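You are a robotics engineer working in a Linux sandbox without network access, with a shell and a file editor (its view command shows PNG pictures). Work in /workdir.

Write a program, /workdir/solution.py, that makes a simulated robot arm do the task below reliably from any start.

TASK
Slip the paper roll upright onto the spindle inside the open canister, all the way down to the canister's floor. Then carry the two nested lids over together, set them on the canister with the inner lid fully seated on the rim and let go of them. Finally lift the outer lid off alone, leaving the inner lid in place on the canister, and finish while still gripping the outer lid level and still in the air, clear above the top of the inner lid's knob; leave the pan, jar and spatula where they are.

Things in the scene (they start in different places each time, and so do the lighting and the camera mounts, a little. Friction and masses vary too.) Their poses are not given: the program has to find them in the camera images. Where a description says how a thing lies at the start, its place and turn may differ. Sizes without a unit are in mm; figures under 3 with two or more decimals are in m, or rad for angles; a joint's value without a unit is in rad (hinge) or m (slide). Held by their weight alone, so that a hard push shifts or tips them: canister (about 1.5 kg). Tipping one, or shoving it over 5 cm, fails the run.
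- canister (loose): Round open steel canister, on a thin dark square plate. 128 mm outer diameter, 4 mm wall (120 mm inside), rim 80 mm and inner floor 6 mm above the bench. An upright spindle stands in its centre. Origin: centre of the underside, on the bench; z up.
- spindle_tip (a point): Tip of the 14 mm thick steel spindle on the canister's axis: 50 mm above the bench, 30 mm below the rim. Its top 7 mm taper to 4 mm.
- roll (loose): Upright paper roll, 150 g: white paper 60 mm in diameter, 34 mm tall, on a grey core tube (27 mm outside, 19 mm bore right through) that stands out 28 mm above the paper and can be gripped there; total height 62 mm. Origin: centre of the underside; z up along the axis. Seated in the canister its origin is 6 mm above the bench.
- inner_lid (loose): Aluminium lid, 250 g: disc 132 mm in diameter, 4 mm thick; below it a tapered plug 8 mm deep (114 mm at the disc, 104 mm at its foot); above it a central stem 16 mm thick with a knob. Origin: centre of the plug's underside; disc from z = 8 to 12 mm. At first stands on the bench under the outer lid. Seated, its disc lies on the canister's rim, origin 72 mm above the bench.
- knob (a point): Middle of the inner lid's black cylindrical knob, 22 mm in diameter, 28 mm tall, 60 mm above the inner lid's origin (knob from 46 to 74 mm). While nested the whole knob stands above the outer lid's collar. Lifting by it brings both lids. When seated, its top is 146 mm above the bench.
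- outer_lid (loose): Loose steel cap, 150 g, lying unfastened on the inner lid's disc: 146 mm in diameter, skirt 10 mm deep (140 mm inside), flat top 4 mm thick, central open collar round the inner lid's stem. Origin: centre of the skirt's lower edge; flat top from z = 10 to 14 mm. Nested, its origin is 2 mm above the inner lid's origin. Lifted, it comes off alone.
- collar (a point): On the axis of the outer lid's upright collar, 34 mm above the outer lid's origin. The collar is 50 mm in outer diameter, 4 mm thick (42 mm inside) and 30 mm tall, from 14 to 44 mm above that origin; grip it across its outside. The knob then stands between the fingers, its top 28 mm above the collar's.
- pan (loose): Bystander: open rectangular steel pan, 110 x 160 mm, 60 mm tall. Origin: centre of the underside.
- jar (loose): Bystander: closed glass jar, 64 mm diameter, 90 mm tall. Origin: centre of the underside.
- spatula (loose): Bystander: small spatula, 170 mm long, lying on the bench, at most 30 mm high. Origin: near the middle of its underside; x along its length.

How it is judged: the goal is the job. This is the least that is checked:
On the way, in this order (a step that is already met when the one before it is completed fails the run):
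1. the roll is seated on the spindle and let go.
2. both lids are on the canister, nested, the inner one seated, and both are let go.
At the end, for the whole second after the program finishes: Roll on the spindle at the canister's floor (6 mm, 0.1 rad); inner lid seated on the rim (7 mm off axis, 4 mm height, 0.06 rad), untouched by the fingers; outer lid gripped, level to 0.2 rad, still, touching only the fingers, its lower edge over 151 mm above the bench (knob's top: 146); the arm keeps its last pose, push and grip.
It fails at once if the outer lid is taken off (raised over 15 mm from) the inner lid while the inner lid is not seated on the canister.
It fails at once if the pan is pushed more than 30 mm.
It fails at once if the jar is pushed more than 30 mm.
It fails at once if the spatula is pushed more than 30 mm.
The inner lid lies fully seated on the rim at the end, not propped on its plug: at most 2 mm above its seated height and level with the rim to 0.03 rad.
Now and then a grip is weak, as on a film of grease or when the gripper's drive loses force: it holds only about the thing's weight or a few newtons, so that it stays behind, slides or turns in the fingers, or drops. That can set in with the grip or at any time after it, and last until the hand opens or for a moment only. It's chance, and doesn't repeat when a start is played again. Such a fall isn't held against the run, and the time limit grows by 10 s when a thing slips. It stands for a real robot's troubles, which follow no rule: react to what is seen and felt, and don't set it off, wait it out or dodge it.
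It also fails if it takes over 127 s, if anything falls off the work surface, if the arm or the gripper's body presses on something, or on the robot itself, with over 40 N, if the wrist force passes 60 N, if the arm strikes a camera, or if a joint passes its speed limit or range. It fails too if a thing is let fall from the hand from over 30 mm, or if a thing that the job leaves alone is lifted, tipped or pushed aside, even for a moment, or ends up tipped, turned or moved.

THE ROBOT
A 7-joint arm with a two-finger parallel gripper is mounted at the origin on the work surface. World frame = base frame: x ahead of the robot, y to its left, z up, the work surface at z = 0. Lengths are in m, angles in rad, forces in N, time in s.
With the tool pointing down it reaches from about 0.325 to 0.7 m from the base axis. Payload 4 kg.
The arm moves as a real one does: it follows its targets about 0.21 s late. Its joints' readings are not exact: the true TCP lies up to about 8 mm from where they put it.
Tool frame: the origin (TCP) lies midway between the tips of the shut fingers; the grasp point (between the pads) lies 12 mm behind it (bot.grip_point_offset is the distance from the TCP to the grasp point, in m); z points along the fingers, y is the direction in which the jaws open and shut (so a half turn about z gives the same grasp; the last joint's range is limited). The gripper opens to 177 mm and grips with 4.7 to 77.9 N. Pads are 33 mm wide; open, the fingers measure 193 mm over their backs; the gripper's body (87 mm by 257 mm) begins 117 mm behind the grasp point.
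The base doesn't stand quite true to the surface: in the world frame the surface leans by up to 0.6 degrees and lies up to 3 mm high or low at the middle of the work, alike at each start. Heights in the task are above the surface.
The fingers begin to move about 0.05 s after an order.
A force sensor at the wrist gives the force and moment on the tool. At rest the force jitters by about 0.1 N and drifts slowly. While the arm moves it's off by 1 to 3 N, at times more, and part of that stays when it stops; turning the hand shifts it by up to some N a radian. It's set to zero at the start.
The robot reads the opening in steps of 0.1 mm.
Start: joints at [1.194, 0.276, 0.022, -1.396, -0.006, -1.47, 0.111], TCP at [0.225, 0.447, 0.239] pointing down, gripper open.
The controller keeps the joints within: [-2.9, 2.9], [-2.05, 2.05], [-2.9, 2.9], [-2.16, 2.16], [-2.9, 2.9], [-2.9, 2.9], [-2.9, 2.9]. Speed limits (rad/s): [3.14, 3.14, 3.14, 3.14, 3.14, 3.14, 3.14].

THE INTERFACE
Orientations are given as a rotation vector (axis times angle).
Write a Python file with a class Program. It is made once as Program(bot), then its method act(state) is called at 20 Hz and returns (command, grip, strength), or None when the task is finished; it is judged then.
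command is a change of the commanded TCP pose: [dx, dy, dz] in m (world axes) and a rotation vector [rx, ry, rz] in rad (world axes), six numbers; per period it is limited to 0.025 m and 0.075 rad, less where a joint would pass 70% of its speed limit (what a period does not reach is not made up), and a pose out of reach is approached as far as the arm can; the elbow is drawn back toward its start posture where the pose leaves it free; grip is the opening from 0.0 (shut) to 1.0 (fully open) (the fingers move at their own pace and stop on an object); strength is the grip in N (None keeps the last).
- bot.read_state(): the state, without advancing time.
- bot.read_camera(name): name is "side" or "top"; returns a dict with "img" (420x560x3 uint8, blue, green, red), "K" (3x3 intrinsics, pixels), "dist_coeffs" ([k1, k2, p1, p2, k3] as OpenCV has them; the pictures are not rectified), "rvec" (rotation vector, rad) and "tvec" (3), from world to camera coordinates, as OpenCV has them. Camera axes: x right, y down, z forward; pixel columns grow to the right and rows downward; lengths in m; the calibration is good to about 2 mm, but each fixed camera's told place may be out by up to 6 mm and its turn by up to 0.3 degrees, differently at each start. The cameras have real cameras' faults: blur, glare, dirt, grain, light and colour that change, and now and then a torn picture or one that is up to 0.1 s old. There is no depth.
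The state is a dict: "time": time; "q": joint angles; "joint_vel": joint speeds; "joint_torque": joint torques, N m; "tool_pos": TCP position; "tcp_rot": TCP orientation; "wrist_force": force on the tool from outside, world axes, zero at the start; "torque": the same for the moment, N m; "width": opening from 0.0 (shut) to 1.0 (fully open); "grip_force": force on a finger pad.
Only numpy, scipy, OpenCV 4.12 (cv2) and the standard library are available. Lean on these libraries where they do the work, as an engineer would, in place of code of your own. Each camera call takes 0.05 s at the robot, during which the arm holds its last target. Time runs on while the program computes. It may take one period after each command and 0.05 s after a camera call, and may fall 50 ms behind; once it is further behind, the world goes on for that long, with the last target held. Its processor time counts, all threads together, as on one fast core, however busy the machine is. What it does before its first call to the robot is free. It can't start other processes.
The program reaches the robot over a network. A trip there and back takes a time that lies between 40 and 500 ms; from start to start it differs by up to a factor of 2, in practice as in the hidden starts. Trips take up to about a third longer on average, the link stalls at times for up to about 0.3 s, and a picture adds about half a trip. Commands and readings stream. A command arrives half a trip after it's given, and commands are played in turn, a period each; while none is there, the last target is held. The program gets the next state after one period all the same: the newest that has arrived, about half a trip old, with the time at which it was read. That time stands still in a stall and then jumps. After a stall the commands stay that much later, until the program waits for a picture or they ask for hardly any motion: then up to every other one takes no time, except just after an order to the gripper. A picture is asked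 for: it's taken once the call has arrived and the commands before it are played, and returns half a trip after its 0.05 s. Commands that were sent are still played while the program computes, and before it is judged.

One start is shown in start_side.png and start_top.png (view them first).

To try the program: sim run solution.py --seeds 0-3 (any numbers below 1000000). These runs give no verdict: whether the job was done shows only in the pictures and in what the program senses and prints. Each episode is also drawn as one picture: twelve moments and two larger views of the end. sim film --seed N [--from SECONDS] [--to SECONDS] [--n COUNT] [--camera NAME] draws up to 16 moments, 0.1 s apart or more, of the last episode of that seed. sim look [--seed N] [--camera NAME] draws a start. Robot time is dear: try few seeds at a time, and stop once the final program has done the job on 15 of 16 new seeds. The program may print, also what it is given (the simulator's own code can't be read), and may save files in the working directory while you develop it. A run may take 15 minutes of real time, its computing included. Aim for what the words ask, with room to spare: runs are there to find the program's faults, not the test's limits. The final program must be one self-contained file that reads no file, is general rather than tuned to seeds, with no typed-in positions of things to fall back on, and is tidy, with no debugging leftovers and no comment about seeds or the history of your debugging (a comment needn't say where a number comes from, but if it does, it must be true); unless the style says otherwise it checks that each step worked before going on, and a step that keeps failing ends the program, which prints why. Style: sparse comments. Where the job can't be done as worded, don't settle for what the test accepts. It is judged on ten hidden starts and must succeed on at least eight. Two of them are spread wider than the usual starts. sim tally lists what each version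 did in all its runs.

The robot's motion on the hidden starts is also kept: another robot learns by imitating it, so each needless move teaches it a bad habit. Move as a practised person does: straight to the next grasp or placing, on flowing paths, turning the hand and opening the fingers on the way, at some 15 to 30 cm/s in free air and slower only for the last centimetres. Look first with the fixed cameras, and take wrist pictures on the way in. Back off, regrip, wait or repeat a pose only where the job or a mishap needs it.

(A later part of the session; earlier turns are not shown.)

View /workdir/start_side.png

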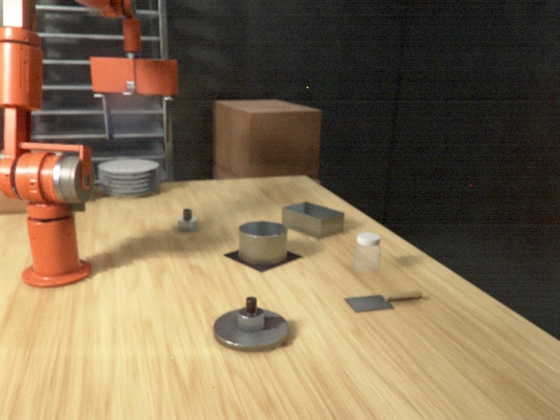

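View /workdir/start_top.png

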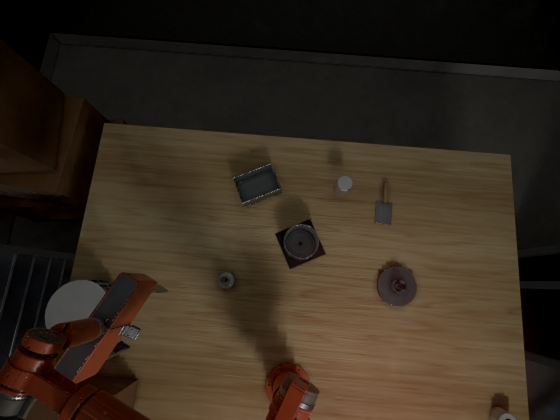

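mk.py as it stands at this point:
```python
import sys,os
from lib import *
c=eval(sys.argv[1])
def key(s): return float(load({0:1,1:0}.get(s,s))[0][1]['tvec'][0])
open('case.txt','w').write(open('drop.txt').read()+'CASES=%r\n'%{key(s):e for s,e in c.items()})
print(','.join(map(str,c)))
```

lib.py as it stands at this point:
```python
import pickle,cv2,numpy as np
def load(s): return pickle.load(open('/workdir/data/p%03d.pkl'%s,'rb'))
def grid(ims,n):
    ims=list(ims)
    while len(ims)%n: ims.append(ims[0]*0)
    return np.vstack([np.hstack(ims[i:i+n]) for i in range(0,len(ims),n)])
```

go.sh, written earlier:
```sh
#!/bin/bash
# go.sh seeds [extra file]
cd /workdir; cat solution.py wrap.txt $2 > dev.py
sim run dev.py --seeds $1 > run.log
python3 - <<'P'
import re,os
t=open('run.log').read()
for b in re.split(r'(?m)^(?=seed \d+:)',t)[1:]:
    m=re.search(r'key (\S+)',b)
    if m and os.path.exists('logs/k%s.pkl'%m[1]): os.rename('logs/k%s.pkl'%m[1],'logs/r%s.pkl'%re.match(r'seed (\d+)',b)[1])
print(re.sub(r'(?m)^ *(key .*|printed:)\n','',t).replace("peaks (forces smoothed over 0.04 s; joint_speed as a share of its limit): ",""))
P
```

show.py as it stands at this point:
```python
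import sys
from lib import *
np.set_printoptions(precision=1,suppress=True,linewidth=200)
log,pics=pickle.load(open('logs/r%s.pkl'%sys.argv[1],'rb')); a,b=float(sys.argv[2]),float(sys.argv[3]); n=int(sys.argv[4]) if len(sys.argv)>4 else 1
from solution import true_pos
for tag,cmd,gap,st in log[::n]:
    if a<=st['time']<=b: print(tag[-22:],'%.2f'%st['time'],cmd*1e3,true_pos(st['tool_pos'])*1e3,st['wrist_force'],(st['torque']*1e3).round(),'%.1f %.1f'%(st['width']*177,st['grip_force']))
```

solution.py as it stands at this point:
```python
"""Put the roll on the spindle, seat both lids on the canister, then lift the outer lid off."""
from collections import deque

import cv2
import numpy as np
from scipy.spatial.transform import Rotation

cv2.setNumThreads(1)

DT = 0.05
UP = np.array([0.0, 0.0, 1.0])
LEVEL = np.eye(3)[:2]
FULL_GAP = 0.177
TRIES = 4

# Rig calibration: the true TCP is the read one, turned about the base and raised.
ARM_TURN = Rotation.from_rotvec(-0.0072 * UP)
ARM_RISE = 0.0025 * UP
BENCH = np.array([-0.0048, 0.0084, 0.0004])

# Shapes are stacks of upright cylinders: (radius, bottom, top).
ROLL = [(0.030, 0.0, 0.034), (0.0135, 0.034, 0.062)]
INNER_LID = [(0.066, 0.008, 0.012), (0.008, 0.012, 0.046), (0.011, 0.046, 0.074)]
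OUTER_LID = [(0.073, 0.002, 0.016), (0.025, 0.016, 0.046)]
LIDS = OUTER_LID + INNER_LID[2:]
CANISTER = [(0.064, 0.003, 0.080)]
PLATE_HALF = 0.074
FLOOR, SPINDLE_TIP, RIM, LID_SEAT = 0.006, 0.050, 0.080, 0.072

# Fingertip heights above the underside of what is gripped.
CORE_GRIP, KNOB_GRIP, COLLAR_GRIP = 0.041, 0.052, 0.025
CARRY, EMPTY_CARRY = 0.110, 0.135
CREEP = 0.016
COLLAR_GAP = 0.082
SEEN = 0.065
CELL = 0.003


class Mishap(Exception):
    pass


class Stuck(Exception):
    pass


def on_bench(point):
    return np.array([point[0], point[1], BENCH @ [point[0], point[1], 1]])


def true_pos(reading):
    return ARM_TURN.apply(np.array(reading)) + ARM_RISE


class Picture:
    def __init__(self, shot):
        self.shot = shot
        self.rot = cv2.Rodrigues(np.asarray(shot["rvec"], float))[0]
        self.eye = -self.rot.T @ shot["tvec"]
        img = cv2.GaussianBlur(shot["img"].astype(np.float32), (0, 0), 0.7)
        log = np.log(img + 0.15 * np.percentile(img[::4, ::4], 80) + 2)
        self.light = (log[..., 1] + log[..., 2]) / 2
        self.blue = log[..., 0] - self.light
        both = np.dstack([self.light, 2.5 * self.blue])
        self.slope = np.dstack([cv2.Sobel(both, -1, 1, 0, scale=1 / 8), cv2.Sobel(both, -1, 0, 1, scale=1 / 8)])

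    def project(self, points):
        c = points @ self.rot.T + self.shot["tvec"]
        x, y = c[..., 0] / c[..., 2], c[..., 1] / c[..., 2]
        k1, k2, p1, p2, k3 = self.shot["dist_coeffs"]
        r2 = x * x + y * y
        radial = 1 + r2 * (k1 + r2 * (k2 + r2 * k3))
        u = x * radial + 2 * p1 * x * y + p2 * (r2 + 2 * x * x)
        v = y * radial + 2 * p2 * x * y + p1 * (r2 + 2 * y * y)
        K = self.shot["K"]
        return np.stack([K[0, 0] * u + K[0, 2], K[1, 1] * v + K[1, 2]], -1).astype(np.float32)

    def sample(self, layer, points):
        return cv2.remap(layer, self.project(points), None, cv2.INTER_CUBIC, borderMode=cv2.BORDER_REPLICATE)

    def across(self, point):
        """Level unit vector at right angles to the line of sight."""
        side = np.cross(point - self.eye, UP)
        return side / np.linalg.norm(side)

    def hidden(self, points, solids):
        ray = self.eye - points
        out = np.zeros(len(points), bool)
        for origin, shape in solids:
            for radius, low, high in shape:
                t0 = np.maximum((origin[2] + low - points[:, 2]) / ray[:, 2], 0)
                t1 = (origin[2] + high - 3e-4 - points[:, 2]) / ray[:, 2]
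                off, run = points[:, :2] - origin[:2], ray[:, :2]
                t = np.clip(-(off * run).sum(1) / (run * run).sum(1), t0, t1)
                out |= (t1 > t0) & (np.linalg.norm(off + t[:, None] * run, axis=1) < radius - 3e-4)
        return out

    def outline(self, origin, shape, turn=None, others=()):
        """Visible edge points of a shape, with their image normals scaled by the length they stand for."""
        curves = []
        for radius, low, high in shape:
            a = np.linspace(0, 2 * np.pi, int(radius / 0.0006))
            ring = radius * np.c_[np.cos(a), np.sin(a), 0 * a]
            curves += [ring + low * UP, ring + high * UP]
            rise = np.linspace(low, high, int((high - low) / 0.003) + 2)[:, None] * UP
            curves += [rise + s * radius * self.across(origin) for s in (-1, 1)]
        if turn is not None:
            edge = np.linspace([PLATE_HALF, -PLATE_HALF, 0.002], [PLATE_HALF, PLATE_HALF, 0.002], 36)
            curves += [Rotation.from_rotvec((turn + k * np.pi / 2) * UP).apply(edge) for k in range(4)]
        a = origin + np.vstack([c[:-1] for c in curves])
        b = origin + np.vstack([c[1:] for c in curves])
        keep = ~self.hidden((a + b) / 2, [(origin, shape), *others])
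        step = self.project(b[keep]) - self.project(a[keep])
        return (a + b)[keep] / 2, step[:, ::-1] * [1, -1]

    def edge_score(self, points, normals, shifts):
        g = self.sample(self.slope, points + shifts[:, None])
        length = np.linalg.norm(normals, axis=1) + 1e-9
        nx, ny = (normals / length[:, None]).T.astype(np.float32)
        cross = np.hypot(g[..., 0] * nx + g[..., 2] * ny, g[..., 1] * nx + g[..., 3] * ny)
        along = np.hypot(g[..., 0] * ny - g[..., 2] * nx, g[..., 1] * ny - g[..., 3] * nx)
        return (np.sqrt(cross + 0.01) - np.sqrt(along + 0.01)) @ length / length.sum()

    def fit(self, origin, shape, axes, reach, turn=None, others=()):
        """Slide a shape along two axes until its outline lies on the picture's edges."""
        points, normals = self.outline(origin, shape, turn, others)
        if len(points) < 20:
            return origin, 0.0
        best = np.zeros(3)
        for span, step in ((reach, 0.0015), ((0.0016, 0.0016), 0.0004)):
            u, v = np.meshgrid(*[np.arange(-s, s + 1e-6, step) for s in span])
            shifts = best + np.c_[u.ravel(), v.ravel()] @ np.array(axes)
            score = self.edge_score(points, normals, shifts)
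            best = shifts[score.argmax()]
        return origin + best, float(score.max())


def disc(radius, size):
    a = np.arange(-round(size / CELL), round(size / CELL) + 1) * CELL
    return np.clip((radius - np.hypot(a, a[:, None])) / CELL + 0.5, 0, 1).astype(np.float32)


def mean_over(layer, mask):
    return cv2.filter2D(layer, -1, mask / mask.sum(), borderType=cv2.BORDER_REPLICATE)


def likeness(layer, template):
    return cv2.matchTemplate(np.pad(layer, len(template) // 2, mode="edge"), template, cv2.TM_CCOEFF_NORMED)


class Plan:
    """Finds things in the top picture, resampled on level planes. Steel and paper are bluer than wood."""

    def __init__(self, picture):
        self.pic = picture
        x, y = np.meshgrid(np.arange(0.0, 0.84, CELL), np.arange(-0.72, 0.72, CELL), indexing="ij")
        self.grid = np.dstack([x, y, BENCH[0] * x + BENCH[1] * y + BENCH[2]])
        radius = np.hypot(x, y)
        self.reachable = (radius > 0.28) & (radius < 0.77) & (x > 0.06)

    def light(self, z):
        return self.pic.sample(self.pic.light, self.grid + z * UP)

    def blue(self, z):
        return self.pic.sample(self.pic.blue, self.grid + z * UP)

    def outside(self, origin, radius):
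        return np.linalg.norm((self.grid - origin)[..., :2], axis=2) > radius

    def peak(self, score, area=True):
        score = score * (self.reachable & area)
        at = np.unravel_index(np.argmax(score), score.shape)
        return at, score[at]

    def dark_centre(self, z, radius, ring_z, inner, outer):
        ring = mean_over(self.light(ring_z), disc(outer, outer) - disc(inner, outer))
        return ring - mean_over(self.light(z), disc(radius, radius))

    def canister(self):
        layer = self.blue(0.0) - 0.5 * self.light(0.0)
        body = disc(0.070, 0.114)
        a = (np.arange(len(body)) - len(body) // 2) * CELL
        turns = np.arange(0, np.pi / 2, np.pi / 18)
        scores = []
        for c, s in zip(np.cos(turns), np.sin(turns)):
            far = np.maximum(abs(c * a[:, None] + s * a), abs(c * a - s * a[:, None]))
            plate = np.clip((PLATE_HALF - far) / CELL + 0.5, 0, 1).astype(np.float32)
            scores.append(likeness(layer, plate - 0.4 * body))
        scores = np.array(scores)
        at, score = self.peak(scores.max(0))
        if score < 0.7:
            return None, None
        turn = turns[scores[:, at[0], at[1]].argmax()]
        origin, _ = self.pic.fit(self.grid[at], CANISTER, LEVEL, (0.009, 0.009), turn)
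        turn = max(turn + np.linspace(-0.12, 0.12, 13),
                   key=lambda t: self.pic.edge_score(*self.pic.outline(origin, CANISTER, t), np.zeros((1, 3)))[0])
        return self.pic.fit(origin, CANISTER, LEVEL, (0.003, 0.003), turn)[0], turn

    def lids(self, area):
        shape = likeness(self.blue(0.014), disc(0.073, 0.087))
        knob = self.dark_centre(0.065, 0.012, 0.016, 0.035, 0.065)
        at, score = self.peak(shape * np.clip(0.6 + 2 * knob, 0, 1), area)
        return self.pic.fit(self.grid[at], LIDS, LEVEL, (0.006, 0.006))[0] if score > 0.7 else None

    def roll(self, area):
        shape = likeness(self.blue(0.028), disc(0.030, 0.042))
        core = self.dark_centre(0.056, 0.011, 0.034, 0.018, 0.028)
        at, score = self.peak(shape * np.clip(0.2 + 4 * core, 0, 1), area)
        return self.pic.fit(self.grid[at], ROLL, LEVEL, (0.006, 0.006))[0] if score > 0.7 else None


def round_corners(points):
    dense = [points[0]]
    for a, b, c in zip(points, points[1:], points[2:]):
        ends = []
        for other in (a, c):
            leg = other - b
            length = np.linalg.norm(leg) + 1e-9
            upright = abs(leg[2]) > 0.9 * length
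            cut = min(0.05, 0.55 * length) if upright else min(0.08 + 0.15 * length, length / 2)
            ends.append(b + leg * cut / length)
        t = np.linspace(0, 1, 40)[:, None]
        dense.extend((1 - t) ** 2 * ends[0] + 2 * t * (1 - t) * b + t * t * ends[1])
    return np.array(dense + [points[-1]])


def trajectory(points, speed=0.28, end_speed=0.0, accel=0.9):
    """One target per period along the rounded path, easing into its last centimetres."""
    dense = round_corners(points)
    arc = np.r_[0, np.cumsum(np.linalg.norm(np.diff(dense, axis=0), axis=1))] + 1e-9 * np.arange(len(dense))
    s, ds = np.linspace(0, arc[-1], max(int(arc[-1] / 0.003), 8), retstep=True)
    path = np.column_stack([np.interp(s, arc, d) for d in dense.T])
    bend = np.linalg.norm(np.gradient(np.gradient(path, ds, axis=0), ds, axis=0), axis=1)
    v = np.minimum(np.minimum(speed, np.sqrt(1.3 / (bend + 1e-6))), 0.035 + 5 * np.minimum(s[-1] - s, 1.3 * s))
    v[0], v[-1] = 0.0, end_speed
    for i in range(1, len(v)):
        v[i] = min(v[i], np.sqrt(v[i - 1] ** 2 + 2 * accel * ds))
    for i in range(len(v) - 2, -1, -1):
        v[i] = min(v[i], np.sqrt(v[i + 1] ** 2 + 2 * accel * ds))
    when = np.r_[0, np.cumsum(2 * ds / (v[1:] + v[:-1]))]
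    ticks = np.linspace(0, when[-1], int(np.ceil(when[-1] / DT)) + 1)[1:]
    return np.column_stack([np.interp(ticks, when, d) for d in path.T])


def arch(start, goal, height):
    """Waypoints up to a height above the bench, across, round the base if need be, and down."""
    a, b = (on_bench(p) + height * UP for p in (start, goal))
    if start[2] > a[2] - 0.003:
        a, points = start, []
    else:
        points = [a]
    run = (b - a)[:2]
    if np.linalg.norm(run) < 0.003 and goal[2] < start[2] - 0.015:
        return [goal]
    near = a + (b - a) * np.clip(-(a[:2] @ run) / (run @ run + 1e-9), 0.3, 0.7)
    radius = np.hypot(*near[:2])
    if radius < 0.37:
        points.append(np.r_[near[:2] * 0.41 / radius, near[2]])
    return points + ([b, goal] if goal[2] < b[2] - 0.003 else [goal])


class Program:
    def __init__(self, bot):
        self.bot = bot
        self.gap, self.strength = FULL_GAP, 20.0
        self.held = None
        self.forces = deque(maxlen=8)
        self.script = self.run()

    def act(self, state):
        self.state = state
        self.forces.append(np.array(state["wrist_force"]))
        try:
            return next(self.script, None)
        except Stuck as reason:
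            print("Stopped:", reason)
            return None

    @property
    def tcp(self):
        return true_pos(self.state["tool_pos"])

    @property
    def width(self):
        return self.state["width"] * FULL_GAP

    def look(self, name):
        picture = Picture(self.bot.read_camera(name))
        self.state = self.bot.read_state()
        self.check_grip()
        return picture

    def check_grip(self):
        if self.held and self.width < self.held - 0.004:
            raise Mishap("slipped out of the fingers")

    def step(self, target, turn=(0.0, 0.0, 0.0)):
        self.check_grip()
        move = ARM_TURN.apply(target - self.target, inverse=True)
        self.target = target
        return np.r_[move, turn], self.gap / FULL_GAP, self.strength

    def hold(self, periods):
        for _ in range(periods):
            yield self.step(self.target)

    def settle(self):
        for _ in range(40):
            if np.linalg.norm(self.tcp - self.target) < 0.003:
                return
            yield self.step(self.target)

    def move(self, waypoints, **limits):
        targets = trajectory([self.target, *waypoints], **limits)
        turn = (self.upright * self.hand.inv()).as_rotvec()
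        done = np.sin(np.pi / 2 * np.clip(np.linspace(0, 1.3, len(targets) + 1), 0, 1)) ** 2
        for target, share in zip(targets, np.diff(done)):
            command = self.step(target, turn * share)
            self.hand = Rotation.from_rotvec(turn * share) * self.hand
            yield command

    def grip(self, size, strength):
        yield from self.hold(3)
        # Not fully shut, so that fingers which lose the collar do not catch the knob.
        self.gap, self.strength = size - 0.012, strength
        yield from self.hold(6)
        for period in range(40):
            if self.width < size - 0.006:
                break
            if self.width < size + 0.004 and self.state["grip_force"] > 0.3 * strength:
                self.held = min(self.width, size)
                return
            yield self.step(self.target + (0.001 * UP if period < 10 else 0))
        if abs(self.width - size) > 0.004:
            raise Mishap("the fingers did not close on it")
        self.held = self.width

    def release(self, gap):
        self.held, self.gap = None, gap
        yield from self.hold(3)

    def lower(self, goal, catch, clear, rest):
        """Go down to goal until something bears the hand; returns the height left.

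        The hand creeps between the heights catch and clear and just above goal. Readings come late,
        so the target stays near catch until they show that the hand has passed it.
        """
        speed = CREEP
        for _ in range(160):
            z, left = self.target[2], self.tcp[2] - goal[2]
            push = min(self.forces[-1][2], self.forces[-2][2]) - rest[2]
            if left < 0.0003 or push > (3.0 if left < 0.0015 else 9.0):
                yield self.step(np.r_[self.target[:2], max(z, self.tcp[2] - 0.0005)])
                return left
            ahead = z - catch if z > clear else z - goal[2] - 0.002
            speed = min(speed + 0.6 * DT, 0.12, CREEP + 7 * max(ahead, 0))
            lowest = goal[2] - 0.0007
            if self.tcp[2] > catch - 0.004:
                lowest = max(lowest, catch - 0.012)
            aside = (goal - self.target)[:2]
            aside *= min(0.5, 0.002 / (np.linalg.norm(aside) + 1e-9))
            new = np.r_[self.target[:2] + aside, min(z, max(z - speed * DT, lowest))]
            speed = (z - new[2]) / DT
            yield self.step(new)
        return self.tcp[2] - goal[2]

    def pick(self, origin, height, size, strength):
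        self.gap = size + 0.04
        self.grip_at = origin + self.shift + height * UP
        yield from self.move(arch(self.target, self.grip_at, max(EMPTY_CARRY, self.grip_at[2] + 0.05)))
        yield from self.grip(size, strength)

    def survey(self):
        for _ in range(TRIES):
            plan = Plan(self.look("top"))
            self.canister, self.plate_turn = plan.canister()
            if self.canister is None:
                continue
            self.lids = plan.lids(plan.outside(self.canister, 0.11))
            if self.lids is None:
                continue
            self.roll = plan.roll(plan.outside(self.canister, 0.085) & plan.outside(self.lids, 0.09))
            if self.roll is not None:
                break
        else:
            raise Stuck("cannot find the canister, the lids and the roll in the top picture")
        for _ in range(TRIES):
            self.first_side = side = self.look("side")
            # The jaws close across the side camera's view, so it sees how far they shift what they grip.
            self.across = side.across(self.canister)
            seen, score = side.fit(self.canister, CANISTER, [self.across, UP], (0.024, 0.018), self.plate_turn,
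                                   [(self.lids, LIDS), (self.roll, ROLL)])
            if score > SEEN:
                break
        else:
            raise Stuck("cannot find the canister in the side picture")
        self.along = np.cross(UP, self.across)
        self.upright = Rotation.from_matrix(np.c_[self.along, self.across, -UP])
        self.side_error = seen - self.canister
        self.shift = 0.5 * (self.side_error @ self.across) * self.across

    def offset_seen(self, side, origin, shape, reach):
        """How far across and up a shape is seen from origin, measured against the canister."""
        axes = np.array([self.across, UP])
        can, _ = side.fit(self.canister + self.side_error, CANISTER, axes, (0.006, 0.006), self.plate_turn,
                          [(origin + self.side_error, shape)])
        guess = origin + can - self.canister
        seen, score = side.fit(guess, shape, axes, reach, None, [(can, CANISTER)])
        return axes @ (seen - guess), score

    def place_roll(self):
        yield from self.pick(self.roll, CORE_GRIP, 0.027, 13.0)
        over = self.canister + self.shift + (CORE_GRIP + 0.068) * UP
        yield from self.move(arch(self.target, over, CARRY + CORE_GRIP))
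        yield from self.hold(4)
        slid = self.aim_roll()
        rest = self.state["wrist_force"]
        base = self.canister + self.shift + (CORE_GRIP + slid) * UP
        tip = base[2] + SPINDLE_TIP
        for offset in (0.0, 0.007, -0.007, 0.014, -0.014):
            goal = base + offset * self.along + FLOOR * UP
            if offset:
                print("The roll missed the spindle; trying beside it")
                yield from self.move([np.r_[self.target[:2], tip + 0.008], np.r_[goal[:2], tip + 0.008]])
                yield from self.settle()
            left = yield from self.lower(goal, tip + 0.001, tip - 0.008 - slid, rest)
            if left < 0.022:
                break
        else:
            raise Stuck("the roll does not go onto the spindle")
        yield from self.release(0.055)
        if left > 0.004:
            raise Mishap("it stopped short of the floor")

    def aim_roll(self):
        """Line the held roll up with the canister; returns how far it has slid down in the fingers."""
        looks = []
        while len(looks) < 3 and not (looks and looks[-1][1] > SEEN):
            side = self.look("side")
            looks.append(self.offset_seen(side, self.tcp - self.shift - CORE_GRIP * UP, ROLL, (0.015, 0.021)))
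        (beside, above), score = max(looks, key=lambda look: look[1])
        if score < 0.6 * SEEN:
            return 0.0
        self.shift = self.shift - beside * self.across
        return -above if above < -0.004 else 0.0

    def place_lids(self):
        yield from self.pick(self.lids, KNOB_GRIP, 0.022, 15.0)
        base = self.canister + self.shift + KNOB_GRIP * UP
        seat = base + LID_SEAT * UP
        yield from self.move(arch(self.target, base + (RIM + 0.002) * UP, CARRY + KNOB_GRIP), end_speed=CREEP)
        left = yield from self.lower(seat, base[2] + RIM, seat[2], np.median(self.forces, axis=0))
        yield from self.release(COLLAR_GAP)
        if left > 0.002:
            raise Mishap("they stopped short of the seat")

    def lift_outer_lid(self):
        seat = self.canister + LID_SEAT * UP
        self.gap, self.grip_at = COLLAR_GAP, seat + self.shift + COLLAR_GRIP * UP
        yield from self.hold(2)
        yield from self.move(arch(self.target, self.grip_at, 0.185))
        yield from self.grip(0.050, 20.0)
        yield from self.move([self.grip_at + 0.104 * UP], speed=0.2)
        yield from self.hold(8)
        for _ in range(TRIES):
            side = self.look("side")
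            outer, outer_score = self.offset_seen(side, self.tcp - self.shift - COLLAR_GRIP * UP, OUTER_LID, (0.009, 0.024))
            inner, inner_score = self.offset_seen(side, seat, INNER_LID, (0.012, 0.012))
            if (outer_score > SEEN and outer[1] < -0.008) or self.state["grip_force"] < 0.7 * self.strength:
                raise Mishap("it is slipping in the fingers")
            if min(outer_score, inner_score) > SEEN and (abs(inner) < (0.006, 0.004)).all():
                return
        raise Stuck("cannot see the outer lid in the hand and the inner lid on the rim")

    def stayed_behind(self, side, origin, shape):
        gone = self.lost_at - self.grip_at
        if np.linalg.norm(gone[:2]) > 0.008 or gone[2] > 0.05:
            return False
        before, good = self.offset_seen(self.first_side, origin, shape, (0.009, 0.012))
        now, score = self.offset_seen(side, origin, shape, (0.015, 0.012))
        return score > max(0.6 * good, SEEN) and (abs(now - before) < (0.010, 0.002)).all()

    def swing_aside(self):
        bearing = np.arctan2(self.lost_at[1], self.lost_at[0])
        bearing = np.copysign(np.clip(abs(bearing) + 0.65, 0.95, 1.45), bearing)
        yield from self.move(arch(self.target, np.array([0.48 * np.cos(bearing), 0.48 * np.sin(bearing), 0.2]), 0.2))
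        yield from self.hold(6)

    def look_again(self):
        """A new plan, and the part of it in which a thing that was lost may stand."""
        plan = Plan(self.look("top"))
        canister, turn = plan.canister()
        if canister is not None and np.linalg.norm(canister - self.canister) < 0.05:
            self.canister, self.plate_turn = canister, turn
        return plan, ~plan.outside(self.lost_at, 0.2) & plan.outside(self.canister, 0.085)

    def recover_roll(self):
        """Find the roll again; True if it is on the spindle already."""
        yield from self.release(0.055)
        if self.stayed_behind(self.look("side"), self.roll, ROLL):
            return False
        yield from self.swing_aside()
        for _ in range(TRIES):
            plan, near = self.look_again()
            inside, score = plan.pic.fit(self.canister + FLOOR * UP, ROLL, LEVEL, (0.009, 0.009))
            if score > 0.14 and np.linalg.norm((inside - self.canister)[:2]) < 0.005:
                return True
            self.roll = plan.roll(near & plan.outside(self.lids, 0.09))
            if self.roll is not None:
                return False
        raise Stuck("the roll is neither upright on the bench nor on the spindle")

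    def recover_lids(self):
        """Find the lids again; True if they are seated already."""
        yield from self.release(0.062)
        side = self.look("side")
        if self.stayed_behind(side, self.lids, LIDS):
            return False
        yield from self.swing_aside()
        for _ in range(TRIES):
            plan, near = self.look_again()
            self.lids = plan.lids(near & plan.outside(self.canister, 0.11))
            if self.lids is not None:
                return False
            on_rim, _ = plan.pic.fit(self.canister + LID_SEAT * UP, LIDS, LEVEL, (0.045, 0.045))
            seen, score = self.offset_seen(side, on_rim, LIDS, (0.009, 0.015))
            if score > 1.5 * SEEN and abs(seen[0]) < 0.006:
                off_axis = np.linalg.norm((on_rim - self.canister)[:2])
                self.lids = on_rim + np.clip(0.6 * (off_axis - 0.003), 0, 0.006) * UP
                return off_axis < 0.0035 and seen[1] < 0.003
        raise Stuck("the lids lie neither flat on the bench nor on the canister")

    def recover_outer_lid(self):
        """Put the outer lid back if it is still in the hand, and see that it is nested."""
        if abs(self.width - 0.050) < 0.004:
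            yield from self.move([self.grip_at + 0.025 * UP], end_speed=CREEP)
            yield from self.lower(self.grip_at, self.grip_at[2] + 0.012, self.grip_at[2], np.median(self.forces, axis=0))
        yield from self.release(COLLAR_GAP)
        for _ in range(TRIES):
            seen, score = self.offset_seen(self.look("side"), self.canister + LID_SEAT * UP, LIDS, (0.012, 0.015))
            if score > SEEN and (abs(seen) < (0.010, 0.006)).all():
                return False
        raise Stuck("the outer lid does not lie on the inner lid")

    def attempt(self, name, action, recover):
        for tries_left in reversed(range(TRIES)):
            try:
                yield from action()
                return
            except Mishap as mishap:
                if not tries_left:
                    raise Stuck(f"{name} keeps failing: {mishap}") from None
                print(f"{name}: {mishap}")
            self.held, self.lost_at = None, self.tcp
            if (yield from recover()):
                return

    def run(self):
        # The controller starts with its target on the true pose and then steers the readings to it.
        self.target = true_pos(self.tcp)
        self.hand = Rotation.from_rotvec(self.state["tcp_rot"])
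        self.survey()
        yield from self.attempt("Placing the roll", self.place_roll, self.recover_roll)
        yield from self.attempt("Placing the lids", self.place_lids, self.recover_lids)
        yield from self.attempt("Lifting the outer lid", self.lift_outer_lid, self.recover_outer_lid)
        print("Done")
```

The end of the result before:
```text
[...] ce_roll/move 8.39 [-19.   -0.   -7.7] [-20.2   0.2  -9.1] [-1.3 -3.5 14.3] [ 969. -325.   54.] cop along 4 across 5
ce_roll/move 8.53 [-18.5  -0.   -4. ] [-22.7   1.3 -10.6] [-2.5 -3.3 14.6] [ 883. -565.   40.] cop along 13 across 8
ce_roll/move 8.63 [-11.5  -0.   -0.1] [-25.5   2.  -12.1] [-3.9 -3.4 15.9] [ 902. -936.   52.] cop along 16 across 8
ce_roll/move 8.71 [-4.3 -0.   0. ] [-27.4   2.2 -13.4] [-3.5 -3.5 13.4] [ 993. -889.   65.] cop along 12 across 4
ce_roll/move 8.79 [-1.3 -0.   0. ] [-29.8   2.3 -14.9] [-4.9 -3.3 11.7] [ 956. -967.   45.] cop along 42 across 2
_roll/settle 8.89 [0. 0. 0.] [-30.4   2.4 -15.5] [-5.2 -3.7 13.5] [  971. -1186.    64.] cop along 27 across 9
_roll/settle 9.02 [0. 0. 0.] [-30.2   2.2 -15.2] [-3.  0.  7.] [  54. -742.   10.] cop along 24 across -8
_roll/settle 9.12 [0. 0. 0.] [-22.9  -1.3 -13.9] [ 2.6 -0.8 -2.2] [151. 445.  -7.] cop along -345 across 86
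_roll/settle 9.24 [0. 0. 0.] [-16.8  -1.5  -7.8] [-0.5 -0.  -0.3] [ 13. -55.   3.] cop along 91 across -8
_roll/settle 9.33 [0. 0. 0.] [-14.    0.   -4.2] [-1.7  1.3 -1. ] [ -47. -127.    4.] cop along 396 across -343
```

```bash
cd /workdir; python3 - <<'E'
t=open('solution.py').read()
def rep(a,b):
    global t
    assert t.count(a)==1,(a,t.count(a)); t=t.replace(a,b)
rep('''            if left < 0.0003 or push > (3.0 if left < 0.0015 else 9.0):
''','''            passed = self.tcp[2] < catch - 0.004
            if left < 0.0003 or push > (9.0 if passed and left > 0.0015 else 3.5):
''')
rep('''            if self.tcp[2] > catch - 0.004:
                lowest = max(lowest, catch - 0.012)
''','''            if not passed:
                lowest = max(lowest, catch - 0.010)
            elif push > 3.5:
                lowest = max(lowest, self.tcp[2] - 0.005)
''')
rep("so the target stays near catch until they show that the hand has passed it.","so the target stays near the hand until they show it past catch and running free.")
rep("CREEP = 0.016","CREEP = 0.014")
rep('''        yield from self.hold(4)
        slid = self.aim_roll()
''','''        slid = yield from self.aim(ROLL, CORE_GRIP)
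''')
rep('''        for offset in (0.0, 0.007, -0.007, 0.014, -0.014):
            goal = base + offset * self.along + FLOOR * UP
''','''        way = 0.0
        for offset in (0.0, 0.008, 0.015, -0.008):
            goal = base + way * offset * self.along + FLOOR * UP
''')
rep('''                break
        else:
            raise Stuck("the roll does''','''                break
            # Caught on the spindle, the roll tips and pushes the hand away from it.
            yield from self.hold(6)
            way = way or -np.copysign(1.0, (np.mean(self.forces, axis=0) - rest) @ self.along)
        else:
            raise Stuck("the roll does''')
i=t.index("    def aim_roll");j=t.index("    def place_lids")
t=t[:i]+t[j:]
rep("    def place_roll(self):",'''    def aim(self, shape, grip_height):
        """Line the held thing up with the canister; returns how far it has slid down in the fingers."""
        yield from self.hold(4)
        for _ in range(TRIES):
            side = self.look("side")
            (beside, above), score = self.offset_seen(side, self.tcp - self.shift - grip_height * UP, shape, (0.015, 0.021))
            if score > 0.8 * SEEN:
                self.shift, self.aimed = self.shift - beside * self.across, True
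                return -above if above < -0.004 else 0.0
        return 0.0

    def place_roll(self):''')
rep('''        base = self.canister + self.shift + KNOB_GRIP * UP
        seat = base + LID_SEAT * UP
        yield from self.move(arch(self.target, base + (RIM + 0.002) * UP, CARRY + KNOB_GRIP), end_speed=CREEP)
        left = yield from self.lower(seat, base[2] + RIM, seat[2], np.median(self.forces, axis=0))
''','''        rim = self.canister[2] + RIM + KNOB_GRIP
        over = np.r_[(self.canister + self.shift)[:2], rim + (0.003 if self.aimed else 0.008)]
        yield from self.move(arch(self.target, over, CARRY + KNOB_GRIP), end_speed=CREEP)
        if not self.aimed:
            yield from self.aim(LIDS, KNOB_GRIP)
        seat = self.canister + self.shift + (LID_SEAT + KNOB_GRIP) * UP
        left = yield from self.lower(seat, rim, seat[2], np.median(self.forces, axis=0))
''')
rep("        self.held = None\n        self.forces","        self.held, self.aimed = None, False\n        self.forces")
rep("0.027, 13.0","0.027, 16.0")
open('solution.py','w').write(t)
w=open('wrap.txt').read()
w=w.replace("        if hasattr(s, 'inject'): goal = goal + s.inject(int(goal[2] > .1))\n","").replace("len(s.log) % 100 == 0","len(s.log) % 20 == 0").replace("precision=1","precision=1")
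open('wrap.txt','w').write(w)
d=open('drop.txt').read()
d=d[:d.index("    def inject")]+'''    def pick(s, origin, height, size, strength):
        yield from super().pick(origin, height, size, strength)
        e = CASES[min(CASES,key=lambda a:abs(a-s.pics[0][2]['tvec'][0]))][3:] or (0,0)
        s.seen_k = getattr(s,'seen_k',set())
        k = int(size < .025); s.err = s.along*e[k]*1e-3*(k not in s.seen_k); s.seen_k.add(k); s.shift = s.shift + s.err
    def release(s, gap):
        s.shift = s.shift - getattr(s,'err',0); s.err = 0
        yield from super().release(gap)
'''
open('drop.txt','w').write(d)
E
./go.sh $(python3 mk.py "{8:('x',0,0,13,0),10:('x',0,0,-12,7),3:('x',0,0,9,-7),6:('x',0,0,-8,0),12:('place_roll',.05,1),2:('lift_outer_lid',1,-.12)}") case.txt
```

```text
seed 8: ran (44.58 s, 1.58 s of it while the program computed)
  {'wrist_N': 31.72, 'joint_speed': 0.3}
    9.4 aim seen [1.5 6. ] 0.1173
    11.9 left 4.7354 [-3.8 -3.4 16.6]
    Placing the roll: it stopped short of the floor
    21.0 left 7.9733 [-2.2 -0.6 13.9]
    Placing the lids: they stopped short of the seat
    24.8 recover_lids seen [-6.  -0.4] 0.1603
    26.0 recover_lids seen [-5.2 -0.4] 0.1603
    30.5 left 9.7573 [ 1.1 -0.2 11.4]
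    Placing the lids: they stopped short of the seat
    31.5 stayed_behind seen [-10.6 -13.6] 0.0573
    31.5 stayed_behind seen [-12.    3.8] 0.1333
    34.2 recover_lids seen [4.5 8.6] 0.1319
    39.5 left 1.526 [-5.7 -0.9 13.9]
    43.1 lift_outer_lid seen [0.4 0. ] 0.1483
    43.1 lift_outer_lid seen [1.5 1.5] 0.1898
    Done
seed 10: ran (25.57 s, 0.26 s of it while the program computed)
  {'wrist_N': 17.57, 'joint_speed': 0.22}
    7.2 aim seen [-3.  -3.8] 0.1054
    8.5 left 43.4853 [-4.4  0.4 16.7]
    The roll missed the spindle; trying beside it
    12.5 left 1.6362 [-1.7  1.5 10.3]
    19.6 left 0.8256 [-2.5 -1.9  9. ]
    24.1 lift_outer_lid seen [-0.4 -3.7] 0.1502
    24.1 lift_outer_lid seen [0.4 0.4] 0.1539
    Done
seed 3: ran (45.14 s, 1.47 s of it while the program computed)
  {'wrist_N': 28.11, 'joint_speed': 0.23}
    6.4 aim seen [1.9 1.5] 0.0952
    8.8 left 1.4131 [-3.7 -3.1  9.6]
    15.3 left 6.6987 [0.3 2.2 9.3]
    Placing the lids: they stopped short of the seat
    19.5 recover_lids seen [-1.9  7.5] 0.1272
    24.6 left 6.8816 [-1.1 -1.1  4. ]
    Placing the lids: they stopped short of the seat
    25.5 stayed_behind seen [10.6 11.6] 0.0465
    25.5 stayed_behind seen [1.1 0. ] 0.1452
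    28.6 recover_lids seen [-0.8 -1.1] 0.1503
    33.9 left 4.7602 [ 0.4  0.8 10.5]
    Placing the lids: they stopped short of the seat
    34.8 stayed_behind seen [6.7 9.4] 0.047
    34.8 stayed_behind seen [-1.9 -2.6] 0.1533
    38.1 recover_lids seen [-1.1 -1.1] 0.1523
    43.7 lift_outer_lid seen [-3.4 -3. ] 0.1563
    43.7 lift_outer_lid seen [-0.  -0.7] 0.1901
    Done
seed 6: ran (24.21 s, 0.24 s of it while the program computed)
  {'wrist_N': 14.97, 'joint_speed': 0.24}
    7.8 aim seen [-3.   0.8] 0.1047
    9.1 left 42.6314 [-1.7 -0.3  8.7]
    The roll missed the spindle; trying beside it
    12.9 left 0.2613 [-4.1  1.   2.5]
    19.0 left 0.2826 [ 0.2 -0.5  3.5]
    22.7 lift_outer_lid seen [ 4.1 -2.6] 0.1046
    22.7 lift_outer_lid seen [ 1.9 -0.4] 0.1558
    Done
seed 12: ran (24.65 s, 0.3 s of it while the program computed)
  {'wrist_N': 13.31, 'joint_speed': 0.24}
    5.3 FORCED DROP 0.0478 0.1493
    Placing the roll: slipped out of the fingers
    18.3 aim seen [-5.6  1.1] 0.1485
    19.7 left 0.4691 [-2.3  1.1 11.5]
    23.2 lift_outer_lid seen [4.1 0.4] 0.1672
    23.2 lift_outer_lid seen [ 0.4 -1.1] 0.2085
    Done
seed 2: ran (26.31 s, 0.23 s of it while the program computed)
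  {'wrist_N': 12.19, 'joint_speed': 0.35}
    6.2 aim seen [ 3.4 -1.5] 0.0777
    8.4 left 0.6082 [-1.1 -0.3  6. ]
    14.8 left 0.6936 [-1.8  0.1  7.8]
    16.6 FORCED DROP 0.0 0.124
    Lifting the outer lid: slipped out of the fingers
    18.1 recover_outer_lid seen [ 1.5 -0.4] 0.1624
    Lifting the outer lid: slipped out of the fingers
    21.4 recover_outer_lid seen [ 0.8 -0.4] 0.164
    24.9 lift_outer_lid seen [ 1.5 -2.6] 0.1696
    24.9 lift_outer_lid seen [1.1 0.8] 0.202
    Done
seed 2 drawn, picture: /workdir/pics/film_70_2.png
seed 3 drawn, picture: /workdir/pics/film_70_3.png
seed 6 drawn, picture: /workdir/pics/film_70_6.png
seed 8 drawn, picture: /workdir/pics/film_70_8.png
seed 10 drawn, picture: /workdir/pics/film_70_10.png
seed 12 drawn, picture: /workdir/pics/film_70_12.png
6 run
```

```bash
cd /workdir; python3 - <<'E'
from lib import *
from solution import *
np.set_printoptions(precision=1,suppress=True,linewidth=200)
ims=[]
for s in (8,3):
  log,pics=pickle.load(open('logs/r%s.pkl'%s,'rb'))
  for name,fn,c,st,v in pics[2:]:
    print(s,name,fn,'%.1f'%st['time'],*[None if v[k] is None else v[k]*1e3 for k in ('canister','lids','shift','target')])
    p=Picture(c); u=np.round(p.project(v['canister']+[0,0,.06])).astype(int); w=80
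    im=cv2.getRectSubPix(c['img'],(w,w),(float(u[0]),float(u[1]))); im=cv2.resize(np.clip(im*(240/np.percentile(im,99)),0,255).astype('u1'),None,fx=4,fy=4,interpolation=cv2.INTER_CUBIC); cv2.putText(im,'%d %s %.0f'%(s,fn,st['time']),(5,15),0,.6,(255,0,0)); ims.append(im)
cv2.imwrite('m1.png',grid(ims,6))
E
python3 show.py 8 19.8 21.6 2
```

View /workdir/m1.png

```text
8 side aim 9.4 [424.1 163.1  -0.2] [422.2 338.6   1.2] [ 2.8 12.7  0. ] [426.9 175.8 108.8]
8 side recover_roll 12.9 [424.1 163.1  -0.2] [422.2 338.6   1.2] [-1.3  0.3  0. ] [425.4 176.1  51. ]
8 top look_again 15.9 [424.1 163.1  -0.2] [422.2 338.6   1.2] [-1.3  0.3  0. ] [247.6 411.2 200. ]
8 side recover_lids 21.9 [423.8 163.1  -0.3] [422.2 338.6   1.2] [-1.3  0.3  0. ] [422.5 163.4 131.2]
8 top look_again 24.8 [423.8 163.1  -0.3] [422.2 338.6   1.2] [-1.3  0.3  0. ] [251.6 408.8 200. ]
8 top look_again 26.0 [416.2 162.4  -0.2] None [-1.3  0.3  0. ] [251.6 408.8 200. ]
8 side recover_lids 31.5 [417.  162.   -0.2] [424.1 163.5  74.3] [-1.3  0.3  0. ] [415.7 162.3 133. ]
8 top look_again 34.2 [417.  162.   -0.2] [424.1 163.5  74.3] [-1.3  0.3  0. ] [250.7 409.3 200. ]
8 side lift_outer_lid 43.1 [425.6 164.6  -0.3] [415.5 162.3  76.2] [-1.3  0.3  0. ] [424.3 164.9 200.7]
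3 side aim 6.4 [546.    7.9  -2.1] [ 473.2 -364.5   -4.9] [3.6 8.3 0. ] [549.6  16.2 106.9]
3 side recover_lids 16.2 [546.    7.9  -2.1] [ 473.2 -364.5   -4.9] [-1.1  0.4  0. ] [542.7   1.6 128.1]
3 top look_again 19.5 [546.    7.9  -2.1] [ 473.2 -364.5   -4.9] [-1.1  0.4  0. ] [279.2 390.4 200. ]
3 side recover_lids 25.5 [545.2  10.5  -2.2] [542.2   1.9  73.5] [-1.1  0.4  0. ] [544.1  10.9 128.2]
3 top look_again 28.6 [545.2  10.5  -2.2] [542.2   1.9  73.5] [-1.1  0.4  0. ] [279.2 390.4 200. ]
3 side recover_lids 34.8 [543.4   8.6  -2.1] [546.4  12.3  70.9] [-1.1  0.4  0. ] [542.3   9.  126.1]
3 top look_again 38.1 [543.4   8.6  -2.1] [546.4  12.3  70.9] [-1.1  0.4  0. ] [279.2 390.4 200. ]
3 side lift_outer_lid 43.7 [543.4   7.9  -2.1] [544.5   9.8  69.9] [-1.1  0.4  0. ] [542.3   8.3 198.9]
ttempt/place_lids/move 19.82 [422.5 163.4 140.9] [423.3 307.1 152.7] [ 0.6  0.5 -2.3] [129.  -7.  17.] 21.6 15.0
ttempt/place_lids/move 19.88 [422.5 163.4 136.3] [424.3 293.4 157.8] [ 1.2  1.  -2.6] [98. -5. 13.] 21.6 15.0
place_lids/lower/lower 20.03 [422.5 163.4 133. ] [423.8 250.1 163.3] [ 0.6  1.3 -2.6] [-11.  32.  13.] 21.6 15.0
place_lids/lower/lower 20.12 [422.5 163.4 131.1] [422.9 226.3 163.4] [ 0.4 -0.4 -2.9] [-109.  188.   10.] 21.6 15.0
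place_lids/lower/lower 20.21 [422.5 163.4 129.7] [423.8 202.7 161.8] [ 1.4 -0.2 -6.3] [ -76. -125.   10.] 21.4 15.0
place_lids/lower/lower 20.26 [422.5 163.4 128.3] [424.1 190.6 160.1] [ 1.2 -1.2 -3.6] [-125.    1.   10.] 21.4 15.0
place_lids/lower/lower 20.44 [422.5 163.4 126.9] [424.2 165.8 148.9] [ 0.3 -1.  -5.2] [-287.  -28.    6.] 21.4 15.0
place_lids/lower/lower 20.52 [422.5 163.4 125.5] [422.6 167.1 143.9] [-0.   1.7 -5.5] [193. 114.  25.] 21.4 15.0
place_lids/lower/lower 20.52 [422.5 163.4 124.1] [422.6 167.1 143.9] [-0.   1.7 -5.5] [193. 114.  25.] 21.4 15.0
place_lids/lower/lower 20.66 [422.5 163.4 123. ] [422.2 166.8 138. ] [ 1.5  0.  -4.5] [-104.  -53.    2.] 21.4 15.0
place_lids/lower/lower 20.85 [422.5 163.4 123. ] [421.9 164.5 132.2] [ 1.  -0.3 -1. ] [ 96. 115.  22.] 21.4 15.0
place_lids/lower/lower 20.94 [422.5 163.4 131.2] [422.5 164.2 131.7] [-1.1  0.8 10.2] [323. 819.  26.] 21.4 15.1
s/release/release/hold 21.02 [422.5 163.4 131.2] [422.9 164.  131.6] [-2.1  0.4 13.7] [305. 936.  49.] 21.4 15.1
s/release/release/hold 21.12 [422.5 163.4 131.2] [423.6 163.8 131.5] [-3.   0.5 18.3] [ 359. 1092.   45.] 21.4 15.1
s/release/release/hold 21.18 [422.5 163.4 131.2] [424.  163.8 131.4] [-3.8 -0.3 20.9] [ 240. 1185.   48.] 21.5 15.1
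```

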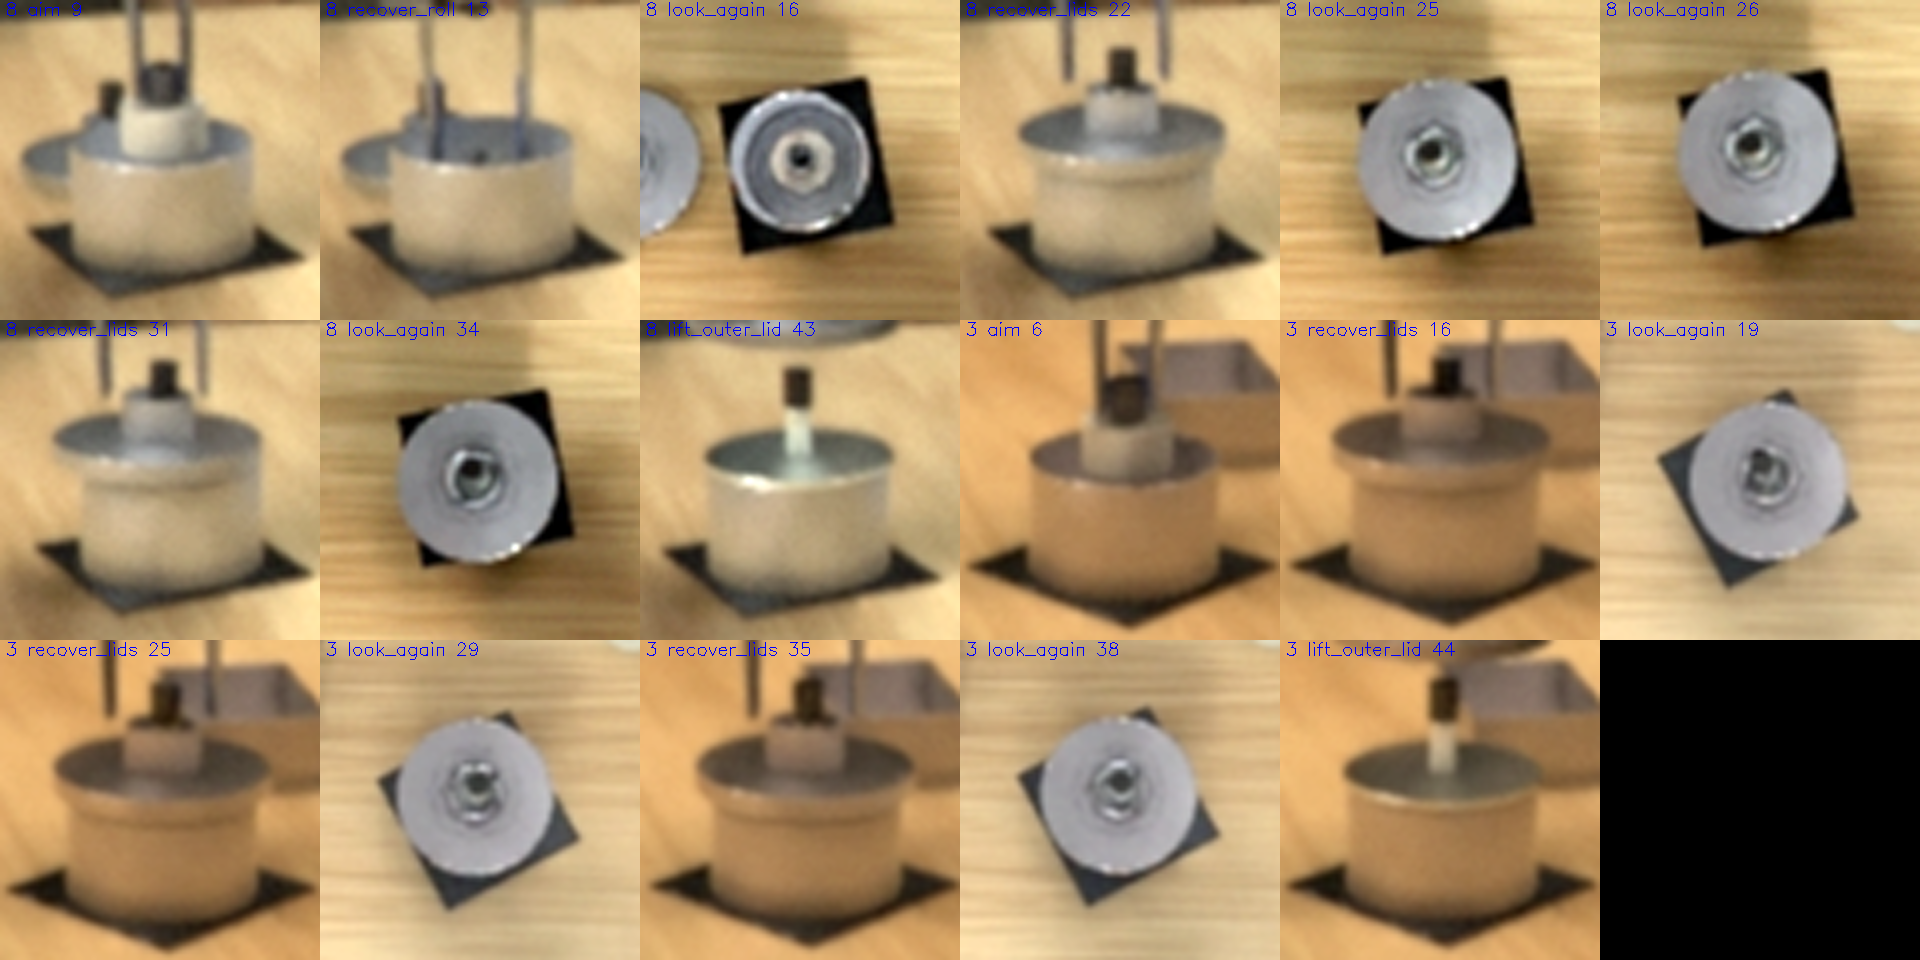

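```bash
cd /workdir; python3 - <<'E'
from lib import *
from solution import *
np.set_printoptions(precision=1,suppress=True,linewidth=200)
for s in (8,3,10,19):
  log,pics=pickle.load(open('logs/r%s.pkl'%s,'rb')); v=pics[2][4]; c=v['canister']
  for name,fn,cc,st,_ in pics[2:]:
    if name=='top':
      p=Picture(cc); l,sc=p.fit(c+LID_SEAT*UP,LIDS,LEVEL,(.03,.03)); c2,s2=p.fit(c,CANISTER,LEVEL,(.009,.009),v['plate_turn'],[(l,[(.078,.002,.016)])])
      print(s,'%.0f'%st['time'],(l-c)*1e3,round(sc,2),(c2-c)*1e3,round(s2,2))
t=open('solution.py').read()
def rep(a,b):
    global t
    assert t.count(a)==1,(a,t.count(a)); t=t.replace(a,b)
rep("def lower(self, goal, catch, clear, rest):","def lower(self, goal, catch, clear, rest, catch_force=FIRM):")
rep("            if left < 0.0003 or push > (9.0 if passed and left > 0.0015 else 3.5):","            if left < 0.0003 or push > (LIGHT if left < 0.0015 else FIRM if passed else catch_force):")
rep("elif push > 3.5:","elif push > LIGHT:")
rep("tip - 0.008 - slid, rest)","tip - 0.008 - slid, rest, LIGHT)")
rep("CREEP = 0.014\n","CREEP = 0.014\nLIGHT, FIRM = 3.5, 10.0\n")
i=t.index("    def look_again");j=t.index("    def recover_roll")
t=t[:i]+'''    def look_again(self):
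        """A new plan, and the part of it in which a thing that was lost may stand."""
        plan = Plan(self.look("top"))
        return plan, ~plan.outside(self.lost_at, 0.2) & plan.outside(self.canister, 0.085)

    def follow_canister(self, top, cover):
        found, score = top.fit(self.canister, CANISTER, LEVEL, (0.012, 0.012), self.plate_turn, cover)
        if score > 2 * SEEN:
            self.canister = found

'''+t[j:]
rep('''            inside, score = plan''','''            self.follow_canister(plan.pic, [])
            inside, score = plan''')
rep('''            if self.lids is not None:
                return False
            on_rim''','''            if self.lids is not None:
                self.follow_canister(plan.pic, [(self.lids, LIDS)])
                return False
            on_rim''')
rep('''                off_axis = np.linalg.norm((on_rim - self.canister)[:2])
                self.lids = on_rim + np.clip(0.6 * (off_axis - 0.003), 0, 0.006) * UP
                return off_axis < 0.0035 and seen[1] < 0.003
''','''                self.follow_canister(plan.pic, [(on_rim, [(0.078, 0.002, 0.016)])])
                off = (on_rim - self.canister) * [1, 1, 0]
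                distance = np.linalg.norm(off) + 1e-9
                # Propped on its plug, a lid stands higher and leans its knob toward the axis.
                self.lids = on_rim + np.clip(0.6 * (distance - 0.003), 0, 0.003) * (UP - off / distance)
                return distance < 0.0035 and seen[1] < 0.003
''')
open('solution.py','w').write(t)
E
./go.sh $(python3 mk.py "{3:('x',0,0,0,-9),7:('x',0,0,0,9),19:('place_lids',.06,1),13:('place_lids',.1,1)}") case.txt
```

```text
8 16 [-1.9 -8.6 72. ] 0.25 [0.7 1.9 0. ] 0.48
8 25 [ 0.   0.4 72. ] 0.32 [0.8 1.5 0. ] 0.46
8 26 [ 0.   0.4 72. ] 0.33 [0.7 1.9 0. ] 0.47
8 34 [-8.6 -0.8 72. ] 0.31 [0.4 1.5 0. ] 0.44
3 19 [-3.7 -6.  72. ] 0.23 [1.9 1.9 0. ] 0.34
3 29 [ 0.4  4.5 72. ] 0.23 [0.  1.9 0. ] 0.36
3 38 [-1.5  1.9 72. ] 0.23 [-0.4  1.9  0. ] 0.34
19 21 [-3.4  0.4 72. ] 0.26 [0. 0. 0.] 0.41
seed 3: ran (29.88 s, 0.56 s of it while the program computed)
  {'wrist_N': 21.68, 'joint_speed': 0.23}
    6.4 aim seen [-1.9  0. ] 0.0875
    8.8 left 0.4122 [-8.  -0.8  1.9]
    15.4 left 5.1908 [-1.   3.1 11.4]
    Placing the lids: they stopped short of the seat
    19.6 recover_lids seen [-1.9  7.5] 0.1358
    25.0 left 1.4543 [-1.9 -0.   4.8]
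    28.4 lift_outer_lid seen [ 2.6 -1.9] 0.1561
    28.4 lift_outer_lid seen [2.2 0.4] 0.1858
    Done
seed 7: ran (23.82 s, 0.26 s of it while the program computed)
  {'wrist_N': 12.21, 'joint_speed': 0.2}
    7.3 aim seen [-1.9  1.5] 0.1419
    10.0 left 0.4071 [-4.9 -3.4  1.6]
    17.8 left 0.6735 [-0.9 -3.   6. ]
    22.3 lift_outer_lid seen [-0.4 -2.6] 0.1234
    22.3 lift_outer_lid seen [1.1 0.4] 0.1501
    Done
seed 19: ran (30.9 s, 0.55 s of it while the program computed)
  {'wrist_N': 56.01, 'joint_speed': 0.37}
    8.5 aim seen [2.6 1.9] 0.1193
    10.9 left -0.0768 [-3.7 -2.9 -4.3]
    15.2 FORCED DROP 0.0477 0.1604
    Placing the lids: slipped out of the fingers
    20.3 recover_lids seen [-1.5  8.3] 0.0993
    26.2 left 0.7188 [ 0.8 -0.1  4.5]
    29.5 lift_outer_lid seen [0.4 1.1] 0.1681
    29.5 lift_outer_lid seen [-0.4  0. ] 0.1797
    Done
seed 13: ran (30.84 s, 0.57 s of it while the program computed)
  {'wrist_N': 57.17, 'joint_speed': 0.2}
    7.1 aim seen [3.  0.4] 0.085
    9.7 left 0.4614 [-5.  -3.2  2.3]
    14.0 FORCED DROP 0.088 0.1612
    Placing the lids: slipped out of the fingers
    19.5 recover_lids seen [0.4 9.4] 0.106
    25.7 left 0.4561 [-2.3 -2.7  5. ]
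    29.3 lift_outer_lid seen [2.6 1.5] 0.1532
    29.3 lift_outer_lid seen [-0.4  1.5] 0.1746
    Done
seed 3 drawn, picture: /workdir/pics/film_74_3.png
seed 7 drawn, picture: /workdir/pics/film_74_7.png
seed 13 drawn, picture: /workdir/pics/film_74_13.png
seed 19 drawn, picture: /workdir/pics/film_74_19.png
4 run
```

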